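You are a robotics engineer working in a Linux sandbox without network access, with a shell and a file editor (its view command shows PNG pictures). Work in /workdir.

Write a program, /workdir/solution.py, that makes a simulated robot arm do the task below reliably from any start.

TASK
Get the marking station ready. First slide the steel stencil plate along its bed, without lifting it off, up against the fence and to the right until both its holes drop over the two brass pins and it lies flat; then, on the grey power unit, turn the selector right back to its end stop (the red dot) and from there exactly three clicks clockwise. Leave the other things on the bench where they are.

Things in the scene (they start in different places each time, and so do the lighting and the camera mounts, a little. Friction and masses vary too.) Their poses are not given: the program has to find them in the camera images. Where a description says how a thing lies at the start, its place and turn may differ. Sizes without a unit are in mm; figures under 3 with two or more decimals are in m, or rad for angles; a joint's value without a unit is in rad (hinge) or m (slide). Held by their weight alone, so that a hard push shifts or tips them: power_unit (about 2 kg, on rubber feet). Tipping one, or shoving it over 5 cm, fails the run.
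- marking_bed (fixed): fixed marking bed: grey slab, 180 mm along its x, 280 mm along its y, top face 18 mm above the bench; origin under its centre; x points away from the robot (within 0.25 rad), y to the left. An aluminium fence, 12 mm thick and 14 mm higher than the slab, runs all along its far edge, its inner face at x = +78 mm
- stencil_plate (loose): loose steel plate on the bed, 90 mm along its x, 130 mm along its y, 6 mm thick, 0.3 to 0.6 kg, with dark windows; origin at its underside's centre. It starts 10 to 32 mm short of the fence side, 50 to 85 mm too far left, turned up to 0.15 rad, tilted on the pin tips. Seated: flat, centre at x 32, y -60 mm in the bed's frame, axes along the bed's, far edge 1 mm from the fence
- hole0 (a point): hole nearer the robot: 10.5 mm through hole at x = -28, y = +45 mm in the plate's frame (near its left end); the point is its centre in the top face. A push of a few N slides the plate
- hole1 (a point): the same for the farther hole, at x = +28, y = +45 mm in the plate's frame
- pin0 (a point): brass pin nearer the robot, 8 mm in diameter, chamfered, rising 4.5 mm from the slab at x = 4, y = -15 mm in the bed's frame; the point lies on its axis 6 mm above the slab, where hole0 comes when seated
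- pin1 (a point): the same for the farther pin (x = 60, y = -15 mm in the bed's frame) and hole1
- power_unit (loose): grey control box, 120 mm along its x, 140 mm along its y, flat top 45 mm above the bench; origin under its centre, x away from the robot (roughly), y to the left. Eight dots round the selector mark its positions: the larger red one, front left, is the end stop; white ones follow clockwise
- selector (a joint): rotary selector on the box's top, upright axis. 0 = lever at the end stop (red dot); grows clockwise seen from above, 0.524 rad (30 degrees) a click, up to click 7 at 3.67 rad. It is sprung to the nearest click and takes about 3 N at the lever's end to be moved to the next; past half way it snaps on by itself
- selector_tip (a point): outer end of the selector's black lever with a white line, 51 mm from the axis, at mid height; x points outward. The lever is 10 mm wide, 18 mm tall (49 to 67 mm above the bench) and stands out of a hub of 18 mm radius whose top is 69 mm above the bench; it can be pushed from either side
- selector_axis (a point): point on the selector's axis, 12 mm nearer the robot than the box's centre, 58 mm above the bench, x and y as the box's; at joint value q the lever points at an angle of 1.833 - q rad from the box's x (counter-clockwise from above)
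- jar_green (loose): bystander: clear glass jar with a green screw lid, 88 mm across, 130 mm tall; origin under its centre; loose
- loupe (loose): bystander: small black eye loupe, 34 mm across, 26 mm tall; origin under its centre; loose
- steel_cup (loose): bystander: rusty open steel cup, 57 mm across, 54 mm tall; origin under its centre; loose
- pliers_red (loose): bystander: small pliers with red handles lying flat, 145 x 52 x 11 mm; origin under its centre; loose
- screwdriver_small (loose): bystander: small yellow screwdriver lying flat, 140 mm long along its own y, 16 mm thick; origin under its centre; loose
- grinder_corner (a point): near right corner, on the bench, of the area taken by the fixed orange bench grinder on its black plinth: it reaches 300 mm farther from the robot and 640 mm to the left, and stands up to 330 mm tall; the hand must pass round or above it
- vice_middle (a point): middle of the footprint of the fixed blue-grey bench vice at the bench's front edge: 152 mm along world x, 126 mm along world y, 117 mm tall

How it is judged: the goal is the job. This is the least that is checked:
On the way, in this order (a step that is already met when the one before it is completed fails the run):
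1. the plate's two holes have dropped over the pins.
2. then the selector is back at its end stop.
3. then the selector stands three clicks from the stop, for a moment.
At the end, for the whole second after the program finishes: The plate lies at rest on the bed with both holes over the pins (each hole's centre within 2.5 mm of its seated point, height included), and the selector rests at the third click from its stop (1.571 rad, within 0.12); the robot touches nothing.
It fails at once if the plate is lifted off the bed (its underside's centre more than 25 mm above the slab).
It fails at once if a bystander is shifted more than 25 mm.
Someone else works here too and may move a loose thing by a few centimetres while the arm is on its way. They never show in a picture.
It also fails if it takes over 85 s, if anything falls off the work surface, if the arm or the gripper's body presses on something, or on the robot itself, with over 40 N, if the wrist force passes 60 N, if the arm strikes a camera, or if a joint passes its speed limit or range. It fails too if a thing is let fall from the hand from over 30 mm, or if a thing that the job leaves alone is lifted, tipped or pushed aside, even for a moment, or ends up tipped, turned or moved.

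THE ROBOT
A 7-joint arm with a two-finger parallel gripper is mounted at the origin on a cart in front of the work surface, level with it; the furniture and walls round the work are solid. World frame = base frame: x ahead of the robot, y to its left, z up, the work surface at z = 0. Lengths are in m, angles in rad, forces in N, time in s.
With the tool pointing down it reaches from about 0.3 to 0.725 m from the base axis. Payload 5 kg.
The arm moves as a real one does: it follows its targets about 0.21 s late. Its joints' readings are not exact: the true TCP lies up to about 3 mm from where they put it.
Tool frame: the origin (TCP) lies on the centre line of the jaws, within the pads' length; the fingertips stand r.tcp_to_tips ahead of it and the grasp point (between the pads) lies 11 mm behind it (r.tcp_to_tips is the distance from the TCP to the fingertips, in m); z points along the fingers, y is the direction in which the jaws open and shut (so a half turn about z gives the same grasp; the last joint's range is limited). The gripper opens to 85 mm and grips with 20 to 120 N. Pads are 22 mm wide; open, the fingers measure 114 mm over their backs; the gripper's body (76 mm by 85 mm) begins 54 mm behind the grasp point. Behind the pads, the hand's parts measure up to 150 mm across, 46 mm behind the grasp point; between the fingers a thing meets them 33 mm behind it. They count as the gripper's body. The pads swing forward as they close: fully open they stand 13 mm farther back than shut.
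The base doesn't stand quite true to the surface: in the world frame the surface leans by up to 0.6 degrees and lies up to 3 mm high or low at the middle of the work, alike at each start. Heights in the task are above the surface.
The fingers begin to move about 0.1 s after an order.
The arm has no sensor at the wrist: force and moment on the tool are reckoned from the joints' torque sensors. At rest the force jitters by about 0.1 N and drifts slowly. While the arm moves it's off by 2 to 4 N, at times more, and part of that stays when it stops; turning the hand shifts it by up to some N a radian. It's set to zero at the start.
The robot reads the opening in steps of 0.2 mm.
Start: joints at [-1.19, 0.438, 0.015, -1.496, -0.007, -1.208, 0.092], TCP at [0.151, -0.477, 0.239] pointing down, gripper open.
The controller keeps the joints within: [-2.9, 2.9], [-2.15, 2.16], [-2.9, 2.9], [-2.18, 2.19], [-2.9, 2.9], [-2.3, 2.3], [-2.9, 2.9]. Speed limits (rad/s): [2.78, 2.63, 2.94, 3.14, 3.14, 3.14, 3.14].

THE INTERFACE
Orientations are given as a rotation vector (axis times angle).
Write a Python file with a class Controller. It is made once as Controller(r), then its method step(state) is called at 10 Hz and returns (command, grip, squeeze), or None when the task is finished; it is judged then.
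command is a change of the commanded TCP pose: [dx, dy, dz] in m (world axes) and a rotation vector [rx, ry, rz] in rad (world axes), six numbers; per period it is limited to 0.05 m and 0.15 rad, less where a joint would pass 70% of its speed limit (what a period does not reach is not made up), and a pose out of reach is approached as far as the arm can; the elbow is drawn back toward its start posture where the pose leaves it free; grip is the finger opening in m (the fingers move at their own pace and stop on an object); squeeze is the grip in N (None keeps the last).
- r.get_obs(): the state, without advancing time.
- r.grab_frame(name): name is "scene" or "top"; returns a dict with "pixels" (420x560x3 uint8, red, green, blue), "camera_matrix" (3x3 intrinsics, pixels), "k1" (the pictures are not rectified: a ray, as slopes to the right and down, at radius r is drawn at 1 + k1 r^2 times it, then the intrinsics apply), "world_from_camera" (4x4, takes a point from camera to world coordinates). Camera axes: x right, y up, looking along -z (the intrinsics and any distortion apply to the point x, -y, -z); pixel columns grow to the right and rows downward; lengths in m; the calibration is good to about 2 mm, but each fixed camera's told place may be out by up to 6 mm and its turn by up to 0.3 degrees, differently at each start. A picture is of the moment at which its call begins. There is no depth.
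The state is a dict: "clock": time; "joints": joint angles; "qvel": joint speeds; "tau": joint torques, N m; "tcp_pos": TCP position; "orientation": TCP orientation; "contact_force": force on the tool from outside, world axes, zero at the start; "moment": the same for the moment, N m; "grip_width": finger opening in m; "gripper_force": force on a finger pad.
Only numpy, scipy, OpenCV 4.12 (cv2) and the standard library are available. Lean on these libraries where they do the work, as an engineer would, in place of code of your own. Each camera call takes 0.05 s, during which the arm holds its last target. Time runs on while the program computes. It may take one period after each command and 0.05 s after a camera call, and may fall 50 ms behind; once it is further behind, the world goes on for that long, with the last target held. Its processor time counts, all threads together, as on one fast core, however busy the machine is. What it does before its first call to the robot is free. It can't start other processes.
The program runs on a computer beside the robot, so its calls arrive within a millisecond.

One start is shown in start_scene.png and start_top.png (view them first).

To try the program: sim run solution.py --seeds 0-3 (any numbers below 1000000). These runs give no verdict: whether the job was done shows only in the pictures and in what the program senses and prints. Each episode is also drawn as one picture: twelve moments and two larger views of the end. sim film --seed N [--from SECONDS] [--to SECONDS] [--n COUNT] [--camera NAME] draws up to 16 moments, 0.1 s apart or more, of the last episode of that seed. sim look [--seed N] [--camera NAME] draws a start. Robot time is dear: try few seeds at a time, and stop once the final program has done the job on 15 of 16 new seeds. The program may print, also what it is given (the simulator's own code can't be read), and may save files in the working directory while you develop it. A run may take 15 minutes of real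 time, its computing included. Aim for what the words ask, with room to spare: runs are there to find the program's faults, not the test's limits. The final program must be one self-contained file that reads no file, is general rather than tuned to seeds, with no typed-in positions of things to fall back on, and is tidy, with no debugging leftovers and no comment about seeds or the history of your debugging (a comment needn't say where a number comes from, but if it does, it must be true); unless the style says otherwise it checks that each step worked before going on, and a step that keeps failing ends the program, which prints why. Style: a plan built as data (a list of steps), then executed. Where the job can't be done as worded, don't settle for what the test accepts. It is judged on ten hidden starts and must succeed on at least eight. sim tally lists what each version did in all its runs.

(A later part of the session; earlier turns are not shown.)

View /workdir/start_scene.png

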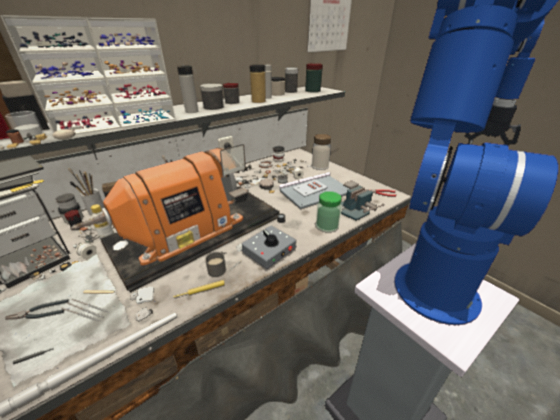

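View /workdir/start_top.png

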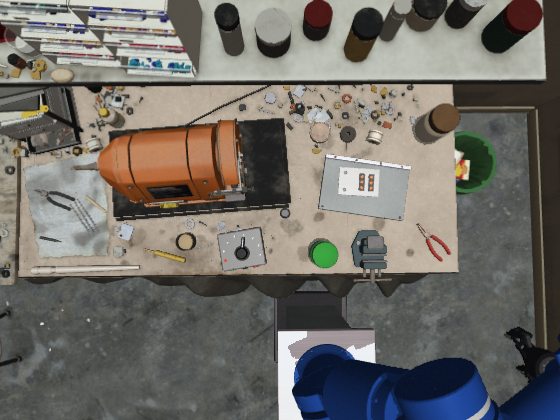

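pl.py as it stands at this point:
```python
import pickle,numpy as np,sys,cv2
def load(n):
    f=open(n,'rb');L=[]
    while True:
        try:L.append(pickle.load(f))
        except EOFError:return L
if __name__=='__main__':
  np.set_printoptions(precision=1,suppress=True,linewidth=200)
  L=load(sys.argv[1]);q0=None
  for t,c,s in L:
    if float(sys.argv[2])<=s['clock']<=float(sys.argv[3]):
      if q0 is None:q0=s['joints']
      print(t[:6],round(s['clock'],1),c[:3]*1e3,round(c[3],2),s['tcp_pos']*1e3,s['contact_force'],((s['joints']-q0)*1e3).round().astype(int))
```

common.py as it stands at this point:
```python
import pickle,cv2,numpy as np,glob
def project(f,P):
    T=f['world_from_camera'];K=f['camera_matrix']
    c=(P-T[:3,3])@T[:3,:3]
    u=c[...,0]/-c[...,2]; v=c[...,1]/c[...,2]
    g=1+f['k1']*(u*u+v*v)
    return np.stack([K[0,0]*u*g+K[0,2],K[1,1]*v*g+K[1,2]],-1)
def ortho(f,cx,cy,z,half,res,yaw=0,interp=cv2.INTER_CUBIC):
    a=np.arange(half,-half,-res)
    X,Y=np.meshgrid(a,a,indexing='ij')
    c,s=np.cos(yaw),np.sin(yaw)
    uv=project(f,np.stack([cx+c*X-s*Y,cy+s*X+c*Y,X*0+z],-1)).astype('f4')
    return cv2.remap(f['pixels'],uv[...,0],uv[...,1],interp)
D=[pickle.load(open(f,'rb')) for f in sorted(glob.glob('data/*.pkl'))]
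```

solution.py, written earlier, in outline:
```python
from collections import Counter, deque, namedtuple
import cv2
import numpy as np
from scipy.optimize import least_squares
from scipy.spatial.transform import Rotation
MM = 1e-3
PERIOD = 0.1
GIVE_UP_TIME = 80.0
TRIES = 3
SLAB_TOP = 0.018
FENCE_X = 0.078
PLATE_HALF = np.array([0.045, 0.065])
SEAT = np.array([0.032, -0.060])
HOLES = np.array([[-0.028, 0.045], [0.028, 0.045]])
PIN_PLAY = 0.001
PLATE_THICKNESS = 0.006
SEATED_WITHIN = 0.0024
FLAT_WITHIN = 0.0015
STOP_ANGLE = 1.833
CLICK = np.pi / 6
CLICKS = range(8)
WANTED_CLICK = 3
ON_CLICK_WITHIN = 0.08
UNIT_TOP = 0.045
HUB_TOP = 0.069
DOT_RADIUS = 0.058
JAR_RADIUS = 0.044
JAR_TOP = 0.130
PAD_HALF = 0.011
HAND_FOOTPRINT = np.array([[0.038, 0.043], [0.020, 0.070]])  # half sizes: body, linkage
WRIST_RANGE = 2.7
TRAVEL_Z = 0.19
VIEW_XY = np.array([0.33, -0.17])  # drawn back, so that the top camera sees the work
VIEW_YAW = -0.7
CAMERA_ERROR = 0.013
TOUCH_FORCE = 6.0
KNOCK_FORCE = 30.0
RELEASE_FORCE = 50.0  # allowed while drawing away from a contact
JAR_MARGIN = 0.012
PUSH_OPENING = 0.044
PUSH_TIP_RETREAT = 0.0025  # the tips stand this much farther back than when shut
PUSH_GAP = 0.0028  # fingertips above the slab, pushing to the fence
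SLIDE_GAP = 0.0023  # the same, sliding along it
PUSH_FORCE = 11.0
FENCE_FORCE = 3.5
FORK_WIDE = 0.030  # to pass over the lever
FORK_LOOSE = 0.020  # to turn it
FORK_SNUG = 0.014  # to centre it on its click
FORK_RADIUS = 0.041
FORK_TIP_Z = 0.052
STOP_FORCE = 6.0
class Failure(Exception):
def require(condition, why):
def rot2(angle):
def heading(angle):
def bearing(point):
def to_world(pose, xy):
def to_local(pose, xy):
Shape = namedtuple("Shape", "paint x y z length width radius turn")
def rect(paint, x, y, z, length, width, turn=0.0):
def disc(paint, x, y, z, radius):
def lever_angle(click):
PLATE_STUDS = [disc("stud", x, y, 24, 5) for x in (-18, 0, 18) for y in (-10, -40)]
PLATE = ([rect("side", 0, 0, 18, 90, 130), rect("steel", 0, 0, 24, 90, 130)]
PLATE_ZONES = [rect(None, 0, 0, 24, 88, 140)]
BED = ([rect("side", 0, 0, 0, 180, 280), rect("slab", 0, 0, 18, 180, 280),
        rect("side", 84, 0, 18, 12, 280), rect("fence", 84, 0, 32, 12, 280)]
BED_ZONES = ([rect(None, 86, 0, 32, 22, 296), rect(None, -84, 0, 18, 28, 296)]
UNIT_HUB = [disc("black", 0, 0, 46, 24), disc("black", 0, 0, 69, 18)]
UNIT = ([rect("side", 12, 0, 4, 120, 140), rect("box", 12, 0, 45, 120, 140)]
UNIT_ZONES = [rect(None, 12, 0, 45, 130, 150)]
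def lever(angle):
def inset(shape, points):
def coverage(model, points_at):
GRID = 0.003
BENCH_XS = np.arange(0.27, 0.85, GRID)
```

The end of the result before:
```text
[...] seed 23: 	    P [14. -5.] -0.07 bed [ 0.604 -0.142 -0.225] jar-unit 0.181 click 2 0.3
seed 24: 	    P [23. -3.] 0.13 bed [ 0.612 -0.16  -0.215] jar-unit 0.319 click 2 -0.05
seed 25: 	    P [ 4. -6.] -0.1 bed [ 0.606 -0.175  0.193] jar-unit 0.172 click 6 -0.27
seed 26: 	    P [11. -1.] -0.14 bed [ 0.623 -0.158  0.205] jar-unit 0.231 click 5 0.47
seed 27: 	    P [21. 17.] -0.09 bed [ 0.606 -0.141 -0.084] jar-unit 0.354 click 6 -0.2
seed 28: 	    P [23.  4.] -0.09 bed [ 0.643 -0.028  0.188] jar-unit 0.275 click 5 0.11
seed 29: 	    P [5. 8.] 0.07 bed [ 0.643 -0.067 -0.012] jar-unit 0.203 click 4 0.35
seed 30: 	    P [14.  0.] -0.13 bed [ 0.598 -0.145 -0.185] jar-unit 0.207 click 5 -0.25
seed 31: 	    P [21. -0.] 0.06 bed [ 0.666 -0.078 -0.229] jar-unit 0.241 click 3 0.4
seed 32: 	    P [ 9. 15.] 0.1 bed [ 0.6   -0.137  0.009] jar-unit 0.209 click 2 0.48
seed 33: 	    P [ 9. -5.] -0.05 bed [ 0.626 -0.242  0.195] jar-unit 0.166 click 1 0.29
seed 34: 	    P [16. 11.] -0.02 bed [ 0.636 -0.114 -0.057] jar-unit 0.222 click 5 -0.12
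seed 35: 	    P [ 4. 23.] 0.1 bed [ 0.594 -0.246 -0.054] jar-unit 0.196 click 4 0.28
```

```bash
cd /workdir; cat solution.py tail.py > dev.py; sim run dev.py --seeds 16,18,28,31,33 2>&1| grep -v drawn
```

```text
seed 16: ran (52.71 s, 0.56 s of it while the program computed)
  peaks (forces smoothed over 0.04 s; joint_speed as a share of its limit): {'wrist_N': 24.53, 'joint_speed': 0.37}
  printed:
    log/b625_184.pkl start bed [ 625.4 -183.8  -74.2] plate [ 14.7 -10.6] unit [418.1 218.8  26.4] 0.7903526018536149 jar [420.  41.]
      2.0 locate the plate: peak 3 plate [ 14.8 -10.6] 0.107 err 56.6
      8.4 feel for the slab: peak 23 offset [0. 0.] [22.1]
     13.8 push the plate to the fence: peak 18 offset [ 3.2 -0.2] ['gap 2.7..4.8']
     24.7 slide the plate onto the pins: peak 12 offset [3.7 6.1] ['gap 1.4..4.7']
     28.0 feel the plate lie flat: peak 11 offset [3.7 6.1] [27.9]
     30.7 check the plate: peak 10 plate [ 32.2 -62. ] -0.003 err 2.1
     31.0 locate the selector: peak 3 unit [418.2 218.8  24.3] click 1.97 jar [420.  41.] lean [0. 0.]
     37.7 straddle the lever: peak 5
     43.2 turn back to the end stop: peak 14 [] stopres [0.3 3.5]
     48.4 turn three clicks clockwise: peak 7 end [-0.  -0.3]
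     51.2 check the station: peak 4 plate [ 32.2 -62. ] -0.003 err 2.1 unit [417.8 218.7  25.1] click 2.99 jar [420.  41.] lean [0. 0.]
    Done: the plate lies flat with its holes within 2.1 mm of the pins, and the selector stands 2.99 clicks from its stop.
seed 18: ran (56.28 s, 0.62 s of it while the program computed)
  peaks (forces smoothed over 0.04 s; joint_speed as a share of its limit): {'wrist_N': 20.9, 'joint_speed': 0.4}
  printed:
    log/b647_160.pkl start bed [ 646.7 -159.5  -75.5] plate [ 2.7 -6. ] unit [454.6 171.3  92. ] -1.3131428066400055 jar [447.  26.]
      2.0 locate the plate: peak 3 plate [ 2.7 -6. ] -0.109 err 61.8
      8.6 feel for the slab: peak 20 offset [0. 0.] [22.0]
     13.5 push the plate to the fence: peak 17 offset [ 0.1 -0. ] ['gap 2.8..4.6']
     26.0 slide the plate onto the pins: peak 17 offset [-0.4 -5.7] ['gap 1.3..4.7']
     29.3 feel the plate lie flat: peak 10 offset [-0.4 -5.7] [27.9]
     32.0 check the plate: peak 10 plate [ 32.1 -60.5] -0.001 err 0.5
     32.2 locate the selector: peak 2 unit [454.6 171.3  92. ] click 6.01 jar [447.  26.] lean [-51.8   2.7]
     38.6 straddle the lever: peak 3
     47.0 turn back to the end stop: peak 11 [] stopres [-0.2  3.6]
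     52.2 turn three clicks clockwise: peak 5 end [ 0.1 -0.1]
     54.8 check the station: peak 5 plate [ 32.1 -60.5] -0.001 err 0.5 unit [453.4 170.9  85.8] click 2.99 jar [447.  26.] lean [-51.8   2.7]
    Done: the plate lies flat with its holes within 0.5 mm of the pins, and the selector stands 2.99 clicks from its stop.
seed 28: ran (56.93 s, 0.57 s of it while the program computed)
  peaks (forces smoothed over 0.04 s; joint_speed as a share of its limit): {'wrist_N': 23.51, 'joint_speed': 0.36}
  printed:
    log/b643_28.pkl start bed [643.3 -28.2 187.5] plate [22.7  4. ] unit [445.  281.1 111. ] -0.8104437249412814 jar [414.   8.]
      2.0 locate the plate: peak 2 plate [22.7  4. ] -0.092 err 66.6
      8.9 feel for the slab: peak 22 offset [0. 0.] [21.5]
     13.8 push the plate to the fence: peak 19 offset [-0.1 -0. ] ['gap 2.8..4.6']
     27.1 slide the plate onto the pins: peak 26 offset [ 1.2 -6.9] ['gap 1.9..4.5']
     30.4 feel the plate lie flat: peak 11 offset [ 1.2 -6.9] [27.2]
     33.1 check the plate: peak 8 plate [ 33.3 -61.3] 0.000 err 1.8
     33.3 locate the selector: peak 1 unit [444.9 281.1 109.6] click 5.03 jar [414.   8.] lean [0. 0.]
     40.0 straddle the lever: peak 3
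     47.3 turn back to the end stop: peak 8 [] stopres [-0.2  1.7]
     52.5 turn three clicks clockwise: peak 7 end [-0.  0.]
     55.5 check the station: peak 3 plate [ 33.3 -61.3] 0.000 err 1.8 unit [444.6 281.  108.4] click 3.01 jar [414.   8.] lean [0. 0.]
    Done: the plate lies flat with its holes within 1.8 mm of the pins, and the selector stands 3.01 clicks from its stop.
seed 31: ran (76.82 s, 0.82 s of it while the program computed)
  peaks (forces smoothed over 0.04 s; joint_speed as a share of its limit): {'wrist_N': 21.35, 'joint_speed': 0.38}
  printed:
    log/b666_78.pkl start bed [ 666.5  -77.8 -228.9] plate [21.2 -0.1] unit [423.7 273.5 400.7] 0.24675382625531606 jar [393.  35.]
      2.1 locate the plate: peak 3 plate [21.3 -0.1] 0.063 err 63.1
      8.9 feel for the slab: peak 20 offset [0. 0.] [21.5]
     13.1 push the plate to the fence: peak 23 offset [-5.8  1.4] ['gap 2.8..4.5']
     25.6 slide the plate onto the pins: peak 14 offset [-6.3 -0.8] ['gap 2.4..2.8']
     28.9 feel the plate lie flat: peak 10 offset [-6.3 -0.8] [27.4]
     31.9 check the plate: peak 10 plate [ 32.5 -61.4] -0.004 err 1.6
     32.2 locate the selector: peak 2 unit [423.7 273.5 400.8] click 3.03 jar [393.  35.] lean [0. 0.]
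     39.0 straddle the lever: peak 5
     45.9 turn back to the end stop: peak 10 [] stopres [-0.2  6.8]
     51.1 turn three clicks clockwise: peak 9 end [-1.5 -0.5]
     54.1 check the station: peak 5 plate [ 32.5 -61.4] -0.004 err 1.6 unit [438.5 276.  163.2] click 2.01 jar [393.  35.] lean [0. 0.]
    Could not check the station: the selector stands 2.0 clicks from its stop.
     54.4 locate the plate: peak 3 plate [ 32.5 -61.4] -0.004 err 1.6
     54.7 check the plate: peak 2 plate [ 32.4 -61.4] -0.004 err 1.6
     54.9 locate the selector: peak 2 unit [438.5 276.  162.6] click 2.01 jar [393.  35.] lean [0. 0.]
     61.7 straddle the lever: peak 5
     67.1 turn back to the end stop: peak 7 [] stopres [0.2 3.6]
     72.3 turn three clicks clockwise: peak 9 end [-0.1 -0.3]
     75.3 check the station: peak 5 plate [ 32.5 -61.4] -0.004 err 1.6 unit [438.2 275.6 166. ] click 3.01 jar [393.  35.] lean [0. 0.]
    Done: the plate lies flat with its holes within 1.6 mm of the pins, and the selector stands 3.01 clicks from its stop.
seed 33: ran (53.38 s, 0.63 s of it while the program computed)
  peaks (forces smoothed over 0.04 s; joint_speed as a share of its limit): {'wrist_N': 19.23, 'joint_speed': 0.43}
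  printed:
    log/b626_242.pkl start bed [ 626.  -241.7  195.4] plate [ 8.8 -5.2] unit [431.2 225.  292.3] 1.3039513774519136 jar [420.  59.]
      2.0 locate the plate: peak 4 plate [ 8.8 -5.2] -0.047 err 59.9
      8.7 feel for the slab: peak 17 offset [0. 0.] [22.5]
     13.9 push the plate to the fence: peak 15 offset [2.1 0.4] ['gap 2.8..5.3']
     25.5 slide the plate onto the pins: peak 15 offset [1.8 1.9] ['gap 1.3..6.0']
     28.8 feel the plate lie flat: peak 10 offset [1.8 1.9] [28.2]
     31.3 check the plate: peak 7 plate [ 31.8 -61.4] -0.003 err 1.5
     31.5 locate the selector: peak 2 unit [431.2 225.  292.9] click 1.01 jar [420.  59.] lean [0. 0.]
     39.2 straddle the lever: peak 4
     43.9 turn back to the end stop: peak 11 [] stopres [-0.1  4.4]
     49.1 turn three clicks clockwise: peak 7 end [-0.1 -0.3]
     51.9 check the station: peak 4 plate [ 31.8 -61.4] -0.004 err 1.5 unit [431.2 224.9 289.6] click 2.97 jar [420.  59.] lean [0. 0.]
    Done: the plate lies flat with its holes within 1.5 mm of the pins, and the selector stands 2.97 clicks from its stop.
5 run
```

```bash
cd /workdir; python3 pl.py log/b666_78.pkl 36 52|cut -c1-76|awk 'NR%2'; sim film --seed 31 --from 44 --to 52 --n 12 --camera scene
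```

```text
stradd 36.1 [450.1 297.5  80. ] 0.65 [449.7 296.8  82.8] [-1.9 -0.5 -0.3] [0
stradd 36.3 [450.1 297.5  78. ] 0.65 [450.  297.1  80.6] [-2.  -0.2  0.1] [ 
stradd 36.5 [450.1 297.5  76. ] 0.65 [450.2 297.1  78.6] [-2.9 -1.8 -0.2] [ 
stradd 36.7 [450.1 297.5  74. ] 0.65 [450.1 297.1  76.5] [-3.4 -1.3  0.1] [ 
stradd 36.9 [450.1 297.5  72. ] 0.65 [450.1 297.1  74.5] [-2.3 -0.7 -0.2] [ 
stradd 37.1 [450.1 297.5  70. ] 0.65 [450.1 297.1  72.5] [-3.  -0.3 -1.3] [ 
stradd 37.3 [450.1 297.5  68. ] 0.65 [450.1 297.1  70.5] [-2.8 -0.1 -0.8] [ 
stradd 37.5 [450.1 297.5  66. ] 0.65 [450.1 297.1  68.5] [-2.7 -0.5 -0.4] [ 
stradd 37.7 [450.1 297.5  64. ] 0.65 [450.1 297.1  66.5] [-2.8 -0.9 -1.9] [ 
stradd 37.9 [450.1 297.5  62. ] 0.65 [450.1 297.2  64.5] [-2.1 -1.  -0.3] [ 
stradd 38.1 [450.1 297.5  60. ] 0.65 [450.1 297.2  62.5] [-3.  -0.2 -0.2] [ 
stradd 38.3 [450.1 297.5  58. ] 0.65 [450.1 297.1  60.5] [-3.2  1.   0.1] [ 
stradd 38.5 [450.1 297.5  58. ] 0.65 [450.  297.1  58.8] [-3.8  0.8  0. ] [ 
stradd 38.7 [450.1 297.5  58. ] 0.65 [450.1 297.1  58.6] [-4.4 -0.   0.4] [ 
stradd 38.9 [450.1 297.5  58. ] 0.65 [450.2 297.2  58.6] [-4.1 -0.3  0.9] [ 
turn b 39.1 [449.9 297.6  58. ] 0.65 [450.3 297.3  58.5] [-4.  -0.3  1.2] [ 
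turn b 39.3 [448.9 298.9  58. ] 0.69 [450.1 297.5  58.5] [-3.9 -0.9  0.8] [ 
turn b 39.5 [447.  301.1  58. ] 0.76 [450.1 297.5  58.5] [-2.8 -1.3  0.3] [ 
turn b 39.7 [444.  303.9  58. ] 0.86 [447.5 300.8  57.2] [-3.4 -2.3 -0.5] [ 
turn b 39.9 [440.  306.9  58. ] 0.99 [443.4 304.7  55.3] [-1.7 -2.6  1.7] [ 
turn b 40.1 [435.  309.7  58. ] 1.12 [439.3 307.8  55.5] [-0.4 -1.3 -0.6] [ 
turn b 40.3 [429.3 312.   58. ] 1.28 [433.9 310.7  55.3] [-3.2 -1.7 -1.1] [ 
turn b 40.5 [423.1 313.3  58. ] 1.43 [427.9 312.8  55.2] [-3.5 -1.9  0.7] [ 
turn b 40.7 [416.7 313.7  58. ] 1.59 [422.5 314.   55.4] [-0.6 -1.6 -2.6] [ 
turn b 40.9 [410.6 313.2  58. ] 1.74 [415.7 314.7  55.3] [-0.5 -3.3 -2.6] [ 
turn b 41.1 [405.1 311.9  58. ] 1.88 [409.3 314.2  55.3] [-1.1 -2.1 -0.4] [ 
turn b 41.3 [400.4 310.1  58. ] 2.0 [404.1 313.   55.4] [ 1.9 -2.7 -1. ] [  
turn b 41.5 [396.7 308.2  58. ] 2.1 [399.7 311.4  55.6] [ 1.4 -2.  -2. ] [  
turn b 41.7 [394.2 306.6  58. ] 2.17 [395.9 309.5  55.6] [-0.4 -0.4 -1.2] [ 
turn b 41.9 [392.9 305.7  58. ] 2.21 [394.  308.2  55.6] [-2.2 -1.6 -0.2] [ 
turn b 42.1 [392.8 305.6  58. ] 2.21 [392.5 307.5  56.6] [-2.4 -2.4  0. ] [ 
turn b 42.3 [392.8 305.6  58. ] 2.21 [391.7 303.8  57.6] [-2.8 -2.6  0.7] [ 
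turn b 42.5 [392.8 305.6  58. ] 2.21 [391.6 304.5  59. ] [-2.5 -2.3 -0.2] [ 
turn b 42.7 [392.8 305.6  58. ] 2.21 [393.9 305.9  61.3] [-1.8 -2.4  0.6] [ 
turn b 42.9 [391.8 304.8  58. ] 2.21 [393.1 305.4  59.6] [-1.1 -4.   0. ] [ 
turn b 43.1 [390.9 304.1  58. ] 2.21 [391.5 304.1  58.5] [-2.  -3.5 -1.3] [ 
turn b 43.3 [389.9 303.3  58. ] 2.21 [391.  303.8  58.6] [-1.5 -2.9 -1.1] [ 
turn b 43.5 [389.  302.6  58. ] 2.21 [390.  303.   58.5] [-1.  -3.  -0.2] [ 
turn b 43.7 [388.  301.9  58. ] 2.21 [389.  302.3  58.5] [-0.4 -3.1 -1. ] [ 
turn b 43.9 [387.1 301.1  58. ] 2.21 [388.1 301.5  58.5] [-1.8 -3.5 -1.4] [ 
turn b 44.1 [386.2 300.4  58. ] 2.21 [387.2 300.8  58.5] [-1.9 -2.8 -0.8] [ 
turn b 44.3 [385.2 299.6  58. ] 2.21 [386.4 300.3  58.6] [ 0.1  0.1 -1. ] [ 
turn b 44.5 [384.3 298.9  58. ] 2.21 [385.7 299.8  58.7] [ 1.6  0.6 -2.5] [ 
turn b 44.7 [383.3 298.2  58. ] 2.21 [384.9 299.1  58.8] [ 1.  -0.5 -4.1] [ 
turn b 44.9 [382.4 297.4  58. ] 2.21 [384.4 298.7  59. ] [-0.3 -0.5 -3.4] [ 
turn b 45.1 [381.4 296.7  58. ] 2.21 [384.  298.4  59.3] [ 1.3 -0.4 -3.4] [ 
turn b 45.3 [380.5 295.9  58. ] 2.21 [382.9 297.6  59.2] [2.4 2.  1.2] [  18
turn b 45.5 [385.2 299.6  58. ] 2.21 [382.2 297.   58.6] [4.4 4.2 8.4] [  19
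turn b 45.7 [389.4 302.9  58. ] 2.21 [384.6 298.7  57.4] [-2.  -2.8 -0.6] [ 
turn b 45.9 [392.1 305.1  58. ] 2.21 [389.4 302.6  58.1] [-2.5 -1.7  0.5] [ 
turn t 46.1 [392.8 305.6  58. ] 2.21 [391.3 304.2  58.1] [-5.6 -3.7 -1.2] [ 
turn t 46.3 [394.7 306.9  58. ] 2.16 [392.2 304.8  58.3] [-5.9 -5.8 -3.6] [ 
turn t 46.5 [397.7 308.7  58. ] 2.07 [394.8 306.4  58.4] [-4.2 -4.7 -5. ] [ 
turn t 46.7 [401.9 310.7  58. ] 1.96 [397.8 308.3  58.4] [-4.9 -5.6 -4. ] [ 
turn t 46.9 [407.  312.4  58. ] 1.83 [401.9 310.3  58.4] [-7.2 -4.8 -3.7] [ 
turn t 47.1 [412.9 313.5  58. ] 1.68 [406.8 312.1  58.4] [-7.7 -3.1 -3.9] [ 
turn t 47.3 [419.2 313.7  58. ] 1.53 [412.6 313.4  58.3] [-6.8 -2.4 -3.2] [ 
turn t 47.5 [425.5 312.9  58. ] 1.37 [419.  314.   58.3] [-4.5 -0.  -5. ] [ 
turn t 47.7 [431.6 311.2  58. ] 1.22 [425.8 314.1  58.6] [-4.2  0.3 -0.6] [ 
turn t 47.9 [437.  308.7  58. ] 1.07 [432.3 311.5  58.8] [-2.9 -1.3 -0.5] [ 
turn t 48.1 [441.6 305.8  58. ] 0.94 [437.5 310.1  58.7] [-6.5  5.4 -0.7] [ 
turn t 48.3 [445.1 302.9  58. ] 0.83 [441.7 308.5  58.8] [-4.6  4.  -0.2] [ 
turn t 48.5 [447.7 300.4  58. ] 0.74 [445.1 306.9  58.9] [-0.6  3.5 -2.4] [ 
turn t 48.7 [449.2 298.6  58. ] 0.68 [447.4 305.1  59.1] [-0.1  1.2 -4.5] [ 
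turn t 48.9 [449.7 298.   58. ] 0.66 [449.4 302.4  59.1] [-2.2  4.5 -1. ] [ 
turn t 49.1 [449.7 298.   58. ] 0.66 [451.8 299.2  58.7] [-5.4  4.6  2.3] [ 
turn t 49.3 [449.7 298.   58. ] 0.66 [450.8 298.5  56.7] [2.6 5.5 6.3] [ 245
turn t 49.5 [449.7 298.   58. ] 0.66 [449.9 297.5  57.1] [1.1 5.5 0. ] [ 236
turn t 49.7 [449.7 298.   58. ] 0.66 [449.4 297.2  57.1] [ 1.6  4.1 -0. ] [ 
turn t 49.9 [449.7 298.   58. ] 0.66 [448.9 296.7  57.2] [1.7 4.4 0.1] [ 222
turn t 50.1 [449.7 298.   58. ] 0.66 [448.6 296.5  57.1] [0.3 3.8 1.2] [ 215
turn t 50.3 [449.7 298.   58. ] 0.66 [448.9 296.7  57.2] [2.4 2.9 0.3] [ 209
turn t 50.5 [449.7 298.   58. ] 0.66 [448.8 296.7  57.2] [2.2 4.  2.2] [ 203
turn t 50.7 [449.7 298.   58. ] 0.66 [448.8 296.7  57.2] [2.1 3.8 2. ] [ 198
turn t 50.9 [449.7 298.   58. ] 0.66 [448.1 295.8  56.7] [-3.2 -1.8 -1.8] [ 
turn t 51.1 [449.7 298.   58. ] 0.66 [449.2 297.1  58.2] [-3.7 -2.5 -1. ] [ 
check  51.3 [449.7 298.   78.6] 0.66 [450.4 297.9  60.5] [-4.5 -1.8 -0.2] [ 
check  51.5 [449.7 298.  124. ] 0.66 [446.6 295.1  80.4] [-2.5 -1.8 -2.2] [ 
check  51.7 [449.7 298.  169.4] 0.66 [448.6 296.7 124. ] [-2.8 -0.5 -0.5] [ 
check  51.9 [449.7 298.  190. ] 0.66 [449.7 297.6 166.4] [-2.1 -1.1 -0.2] [ 
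picture: /workdir/pics/part_2_31.png
```

View /workdir/pics/part_2_31.png

```bash
cd /workdir; python3 - <<'E'
from pl import *
import solution as S
from common import ortho
np.set_printoptions(precision=2,suppress=True,linewidth=200)
P=load('log/b666_78.pkl.p');T=[]
for t,c,f in P:
    if t>31: im=ortho(f,.43,.275,.045,.1,.0005)[:400,:400,::-1].copy();cv2.putText(im,f'{t:.1f} {c}',(5,20),0,.7,(0,0,255),2);T.append(im)
T+=[T[0]*0]*(-len(T)%4)
cv2.imwrite('z.png',np.vstack([np.hstack(T[i:i+4]) for i in range(0,len(T),4)]))
L=load('log/b666_78.pkl')
a=[s for t,c,s in L if 45.9<s['clock']<51.2];b=[s for t,c,s in L if 67.1<s['clock']<72.4]
for x,y in zip(a,b): print(round(x['clock'],1),x['contact_force'],x['moment'][2].round(2),x['grip_width'].__round__(4),round(x['gripper_force'],1),'|',y['contact_force'],y['moment'][2].round(2),round(y['gripper_force'],1))
print([round(s['gripper_force'],1) for t,c,s in L if 38.5<s['clock']<46])
E
```

View /workdir/z.png

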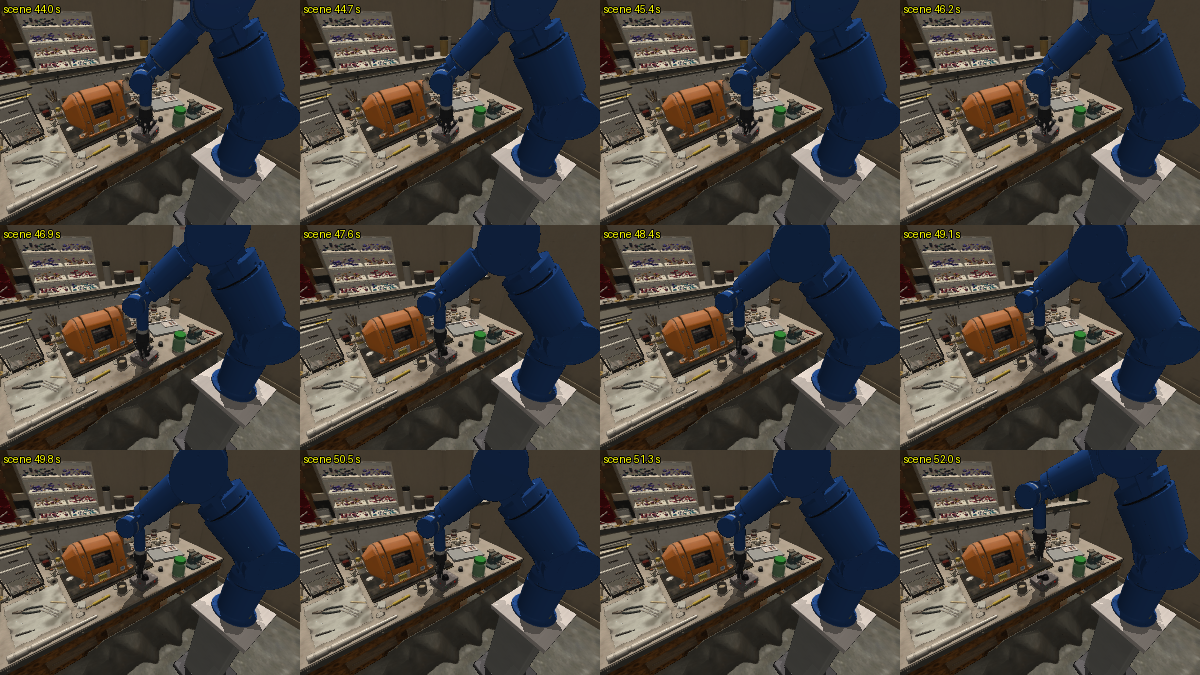

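```text
46.0 [-2.83 -1.68 -0.46] -0.19 0.02 0.5 | [-1.27 -3.09 -0.52] -0.16 0.0
46.1 [-5.62 -3.66 -1.15] -0.4 0.02 0.9 | [-3.9  -3.4  -1.91] -0.39 0.0
46.2 [-5.38 -4.86 -3.1 ] -0.32 0.02 1.5 | [-4.27 -2.91 -1.27] -0.4 0.0
46.3 [-5.94 -5.82 -3.57] -0.28 0.02 2.0 | [-2.96 -2.57  0.38] -0.29 0.0
46.4 [-4.81 -3.96 -4.19] -0.14 0.02 2.0 | [-5.69 -3.09 -0.44] -0.32 1.0
46.5 [-4.19 -4.69 -4.97] -0.12 0.02 1.9 | [-6.1  -7.18 -0.38] -0.24 2.0
46.6 [-5.39 -4.13 -4.16] -0.2 0.02 2.0 | [-4.48 -4.9   0.25] -0.22 1.3
46.7 [-4.92 -5.63 -4.04] -0.16 0.02 2.0 | [-3.2  -4.95 -0.54] -0.11 1.1
46.8 [-6.53 -5.56 -3.48] -0.29 0.02 2.0 | [-3.73 -3.78  1.73] -0.21 0.6
46.9 [-7.22 -4.84 -3.69] -0.31 0.02 2.0 | [-3.63 -2.17 -0.58] -0.22 0.5
47.0 [-5.91 -3.94 -4.59] -0.15 0.02 2.0 | [-2.96 -2.55 -0.56] -0.17 0.2
47.1 [-7.74 -3.06 -3.93] -0.28 0.02 2.0 | [-2.92 -2.44 -0.11] -0.21 0.0
47.2 [-6.43 -4.42 -3.83] -0.14 0.02 2.0 | [-4.42 -2.04 -0.66] -0.31 0.0
47.3 [-6.78 -2.37 -3.16] -0.16 0.02 2.0 | [-4.83 -3.56 -1.84] -0.16 0.9
47.4 [-8.53 -1.24 -3.83] -0.31 0.02 2.0 | [-8.81 -1.72  1.83] -0.27 2.0
47.5 [-4.51 -0.01 -4.97] -0.01 0.02 5.2 | [-6.15 -3.74  2.13] -0.1 1.1
47.6 [-4.63  1.83 -4.18] -0.05 0.02 2.8 | [-4.04 -1.93 -0.18] -0.08 0.7
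47.7 [-4.24  0.26 -0.64] -0.05 0.02 1.5 | [-4.71 -1.9  -0.42] -0.16 0.3
47.8 [-4.54 -0.53 -0.67] -0.19 0.02 0.6 | [-2.28 -1.96 -0.23] -0.04 0.0
47.9 [-2.93 -1.28 -0.54] -0.15 0.02 0.0 | [-4.88 -2.87 -0.71] -0.08 0.0
48.0 [-2.9   1.12 -1.76] -0.08 0.02 1.1 | [-4.35 -1.44 -0.33] -0.07 0.4
48.1 [-6.51  5.41 -0.73] -0.01 0.02 4.6 | [-6.43 -0.82  1.62] 0.09 1.8
48.2 [-5.14  6.12  2.17] -0.07 0.02 3.9 | [-5.37 -1.41  0.37] 0.04 1.1
48.3 [-4.59  3.97 -0.2 ] -0.02 0.02 3.1 | [-5.73 -0.39  0.09] -0.1 0.6
48.4 [-3.56  4.43 -1.22] -0.01 0.02 2.6 | [-4.15  0.2   0.13] -0.09 0.4
48.5 [-0.59  3.52 -2.44] 0.02 0.02 2.8 | [-5.76 -1.11 -0.73] -0.01 0.4
48.6 [ 1.72  2.02 -3.79] 0.09 0.02 3.2 | [-3.05 -1.04 -0.79] -0.0 0.0
48.7 [-0.06  1.18 -4.52] 0.03 0.02 2.8 | [-2.77  0.01  0.26] -0.06 0.0
48.8 [ 1.98  2.51 -2.2 ] 0.03 0.02 2.9 | [-2.94  0.14 -0.91] -0.03 0.1
48.9 [-2.24  4.53 -0.97] 0.02 0.02 2.2 | [-2.5   0.04 -0.26] -0.04 0.0
49.0 [-2.86  1.11 -0.33] 0.03 0.02 1.1 | [-2.86 -0.3  -2.3 ] -0.04 0.0
49.1 [-5.39  4.6   2.32] -0.03 0.02 2.4 | [-2.06 -0.66 -0.13] 0.01 0.0
49.2 [-3.25  2.91  1.63] -0.05 0.02 1.9 | [-2.6  -0.7  -2.33] 0.03 0.0
49.3 [2.55 5.54 6.28] 0.04 0.02 5.1 | [-4.05 -0.94 -0.27] 0.04 0.0
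49.4 [ 0.89  4.64 -1.85] 0.0 0.02 4.5 | [-3.45 -0.43 -1.19] -0.01 0.0
49.5 [1.13 5.53 0.02] -0.02 0.02 4.6 | [-4.25 -0.16 -0.31] -0.08 0.0
49.6 [1.59 5.2  0.04] 0.0 0.02 4.8 | [-2.52 -0.55  0.03] 0.02 0.0
49.7 [ 1.61  4.05 -0.04] 0.06 0.02 4.7 | [-2.5  -0.64 -0.97] 0.04 0.0
49.8 [1.7  4.19 1.17] 0.06 0.02 4.7 | [-2.81 -0.7  -0.62] 0.02 0.0
49.9 [1.71 4.38 0.11] 0.04 0.02 4.9 | [-2.47 -0.82 -0.59] 0.04 0.0
50.0 [ 2.45  5.   -0.05] 0.02 0.02 5.0 | [-3.28 -1.05 -0.99] 0.03 0.0
50.1 [0.32 3.79 1.17] 0.04 0.02 4.6 | [-3.56 -0.65 -0.94] 0.02 0.0
50.2 [0.73 3.72 0.6 ] 0.04 0.02 4.5 | [-3.6  -0.76 -0.77] 0.02 0.0
50.3 [2.43 2.94 0.34] 0.06 0.014 3.5 | [-3.8  -0.68 -0.74] 0.02 0.0
50.4 [2.58 4.17 1.02] 0.07 0.014 4.3 | [-4.   -0.8  -0.78] 0.02 0.0
50.5 [2.16 4.03 2.24] 0.07 0.014 4.0 | [-4.11 -0.65 -0.43] 0.0 0.0
50.6 [2.07 3.89 1.88] 0.08 0.014 3.9 | [-4.31 -0.79 -0.47] 0.01 0.0
50.7 [2.09 3.82 2.04] 0.08 0.014 3.9 | [-4.27 -0.8  -0.54] 0.0 0.0
50.8 [-1.75 -1.24 -2.02] 0.04 0.0272 0.0 | [-4.32 -0.77 -0.49] 0.01 0.0
50.9 [-3.18 -1.82 -1.8 ] 0.04 0.03 0.0 | [-4.29 -0.74 -0.64] 0.01 0.0
51.0 [-3.85 -2.31 -1.19] 0.06 0.03 0.0 | [-4.27 -0.61 -0.68] -0.0 0.0
51.1 [-3.67 -2.49 -1.01] 0.09 0.03 0.0 | [-4.11 -0.63 -0.48] 0.01 0.0
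51.2 [-4.21 -1.36 -0.58] -0.03 0.03 0.0 | [-4.15 -0.42 -0.26] -0.02 0.0
[0.0, 0.0, 0.0, 0.0, 0.0, 0.0, 0.0, 0.0, 0.0, 0.0, 0.0, 0.0, 2.0, 1.2, 1.2, 0.9, 0.6, 0.1, 0.0, 0.0, 2.2, 1.4, 1.1, 0.7, 0.2, 0.0, 0.0, 1.4, 1.8, 1.4, 1.0, 0.5, 0.5, 0.1, 0.4, 0.0, 0.0, 0.0, 0.0, 0.0, 0.0, 0.0, 0.0, 0.0, 0.0, 0.0, 0.0, 0.0, 0.0, 0.0, 0.0, 0.0, 0.0, 0.0, 0.0, 0.0, 0.6, 1.2, 2.0, 2.4, 2.3, 2.2, 2.1, 1.9, 2.2, 2.2, 2.4, 3.0, 2.9, 4.3, 0.0, 0.0, 0.0, 0.0, 0.5]
```

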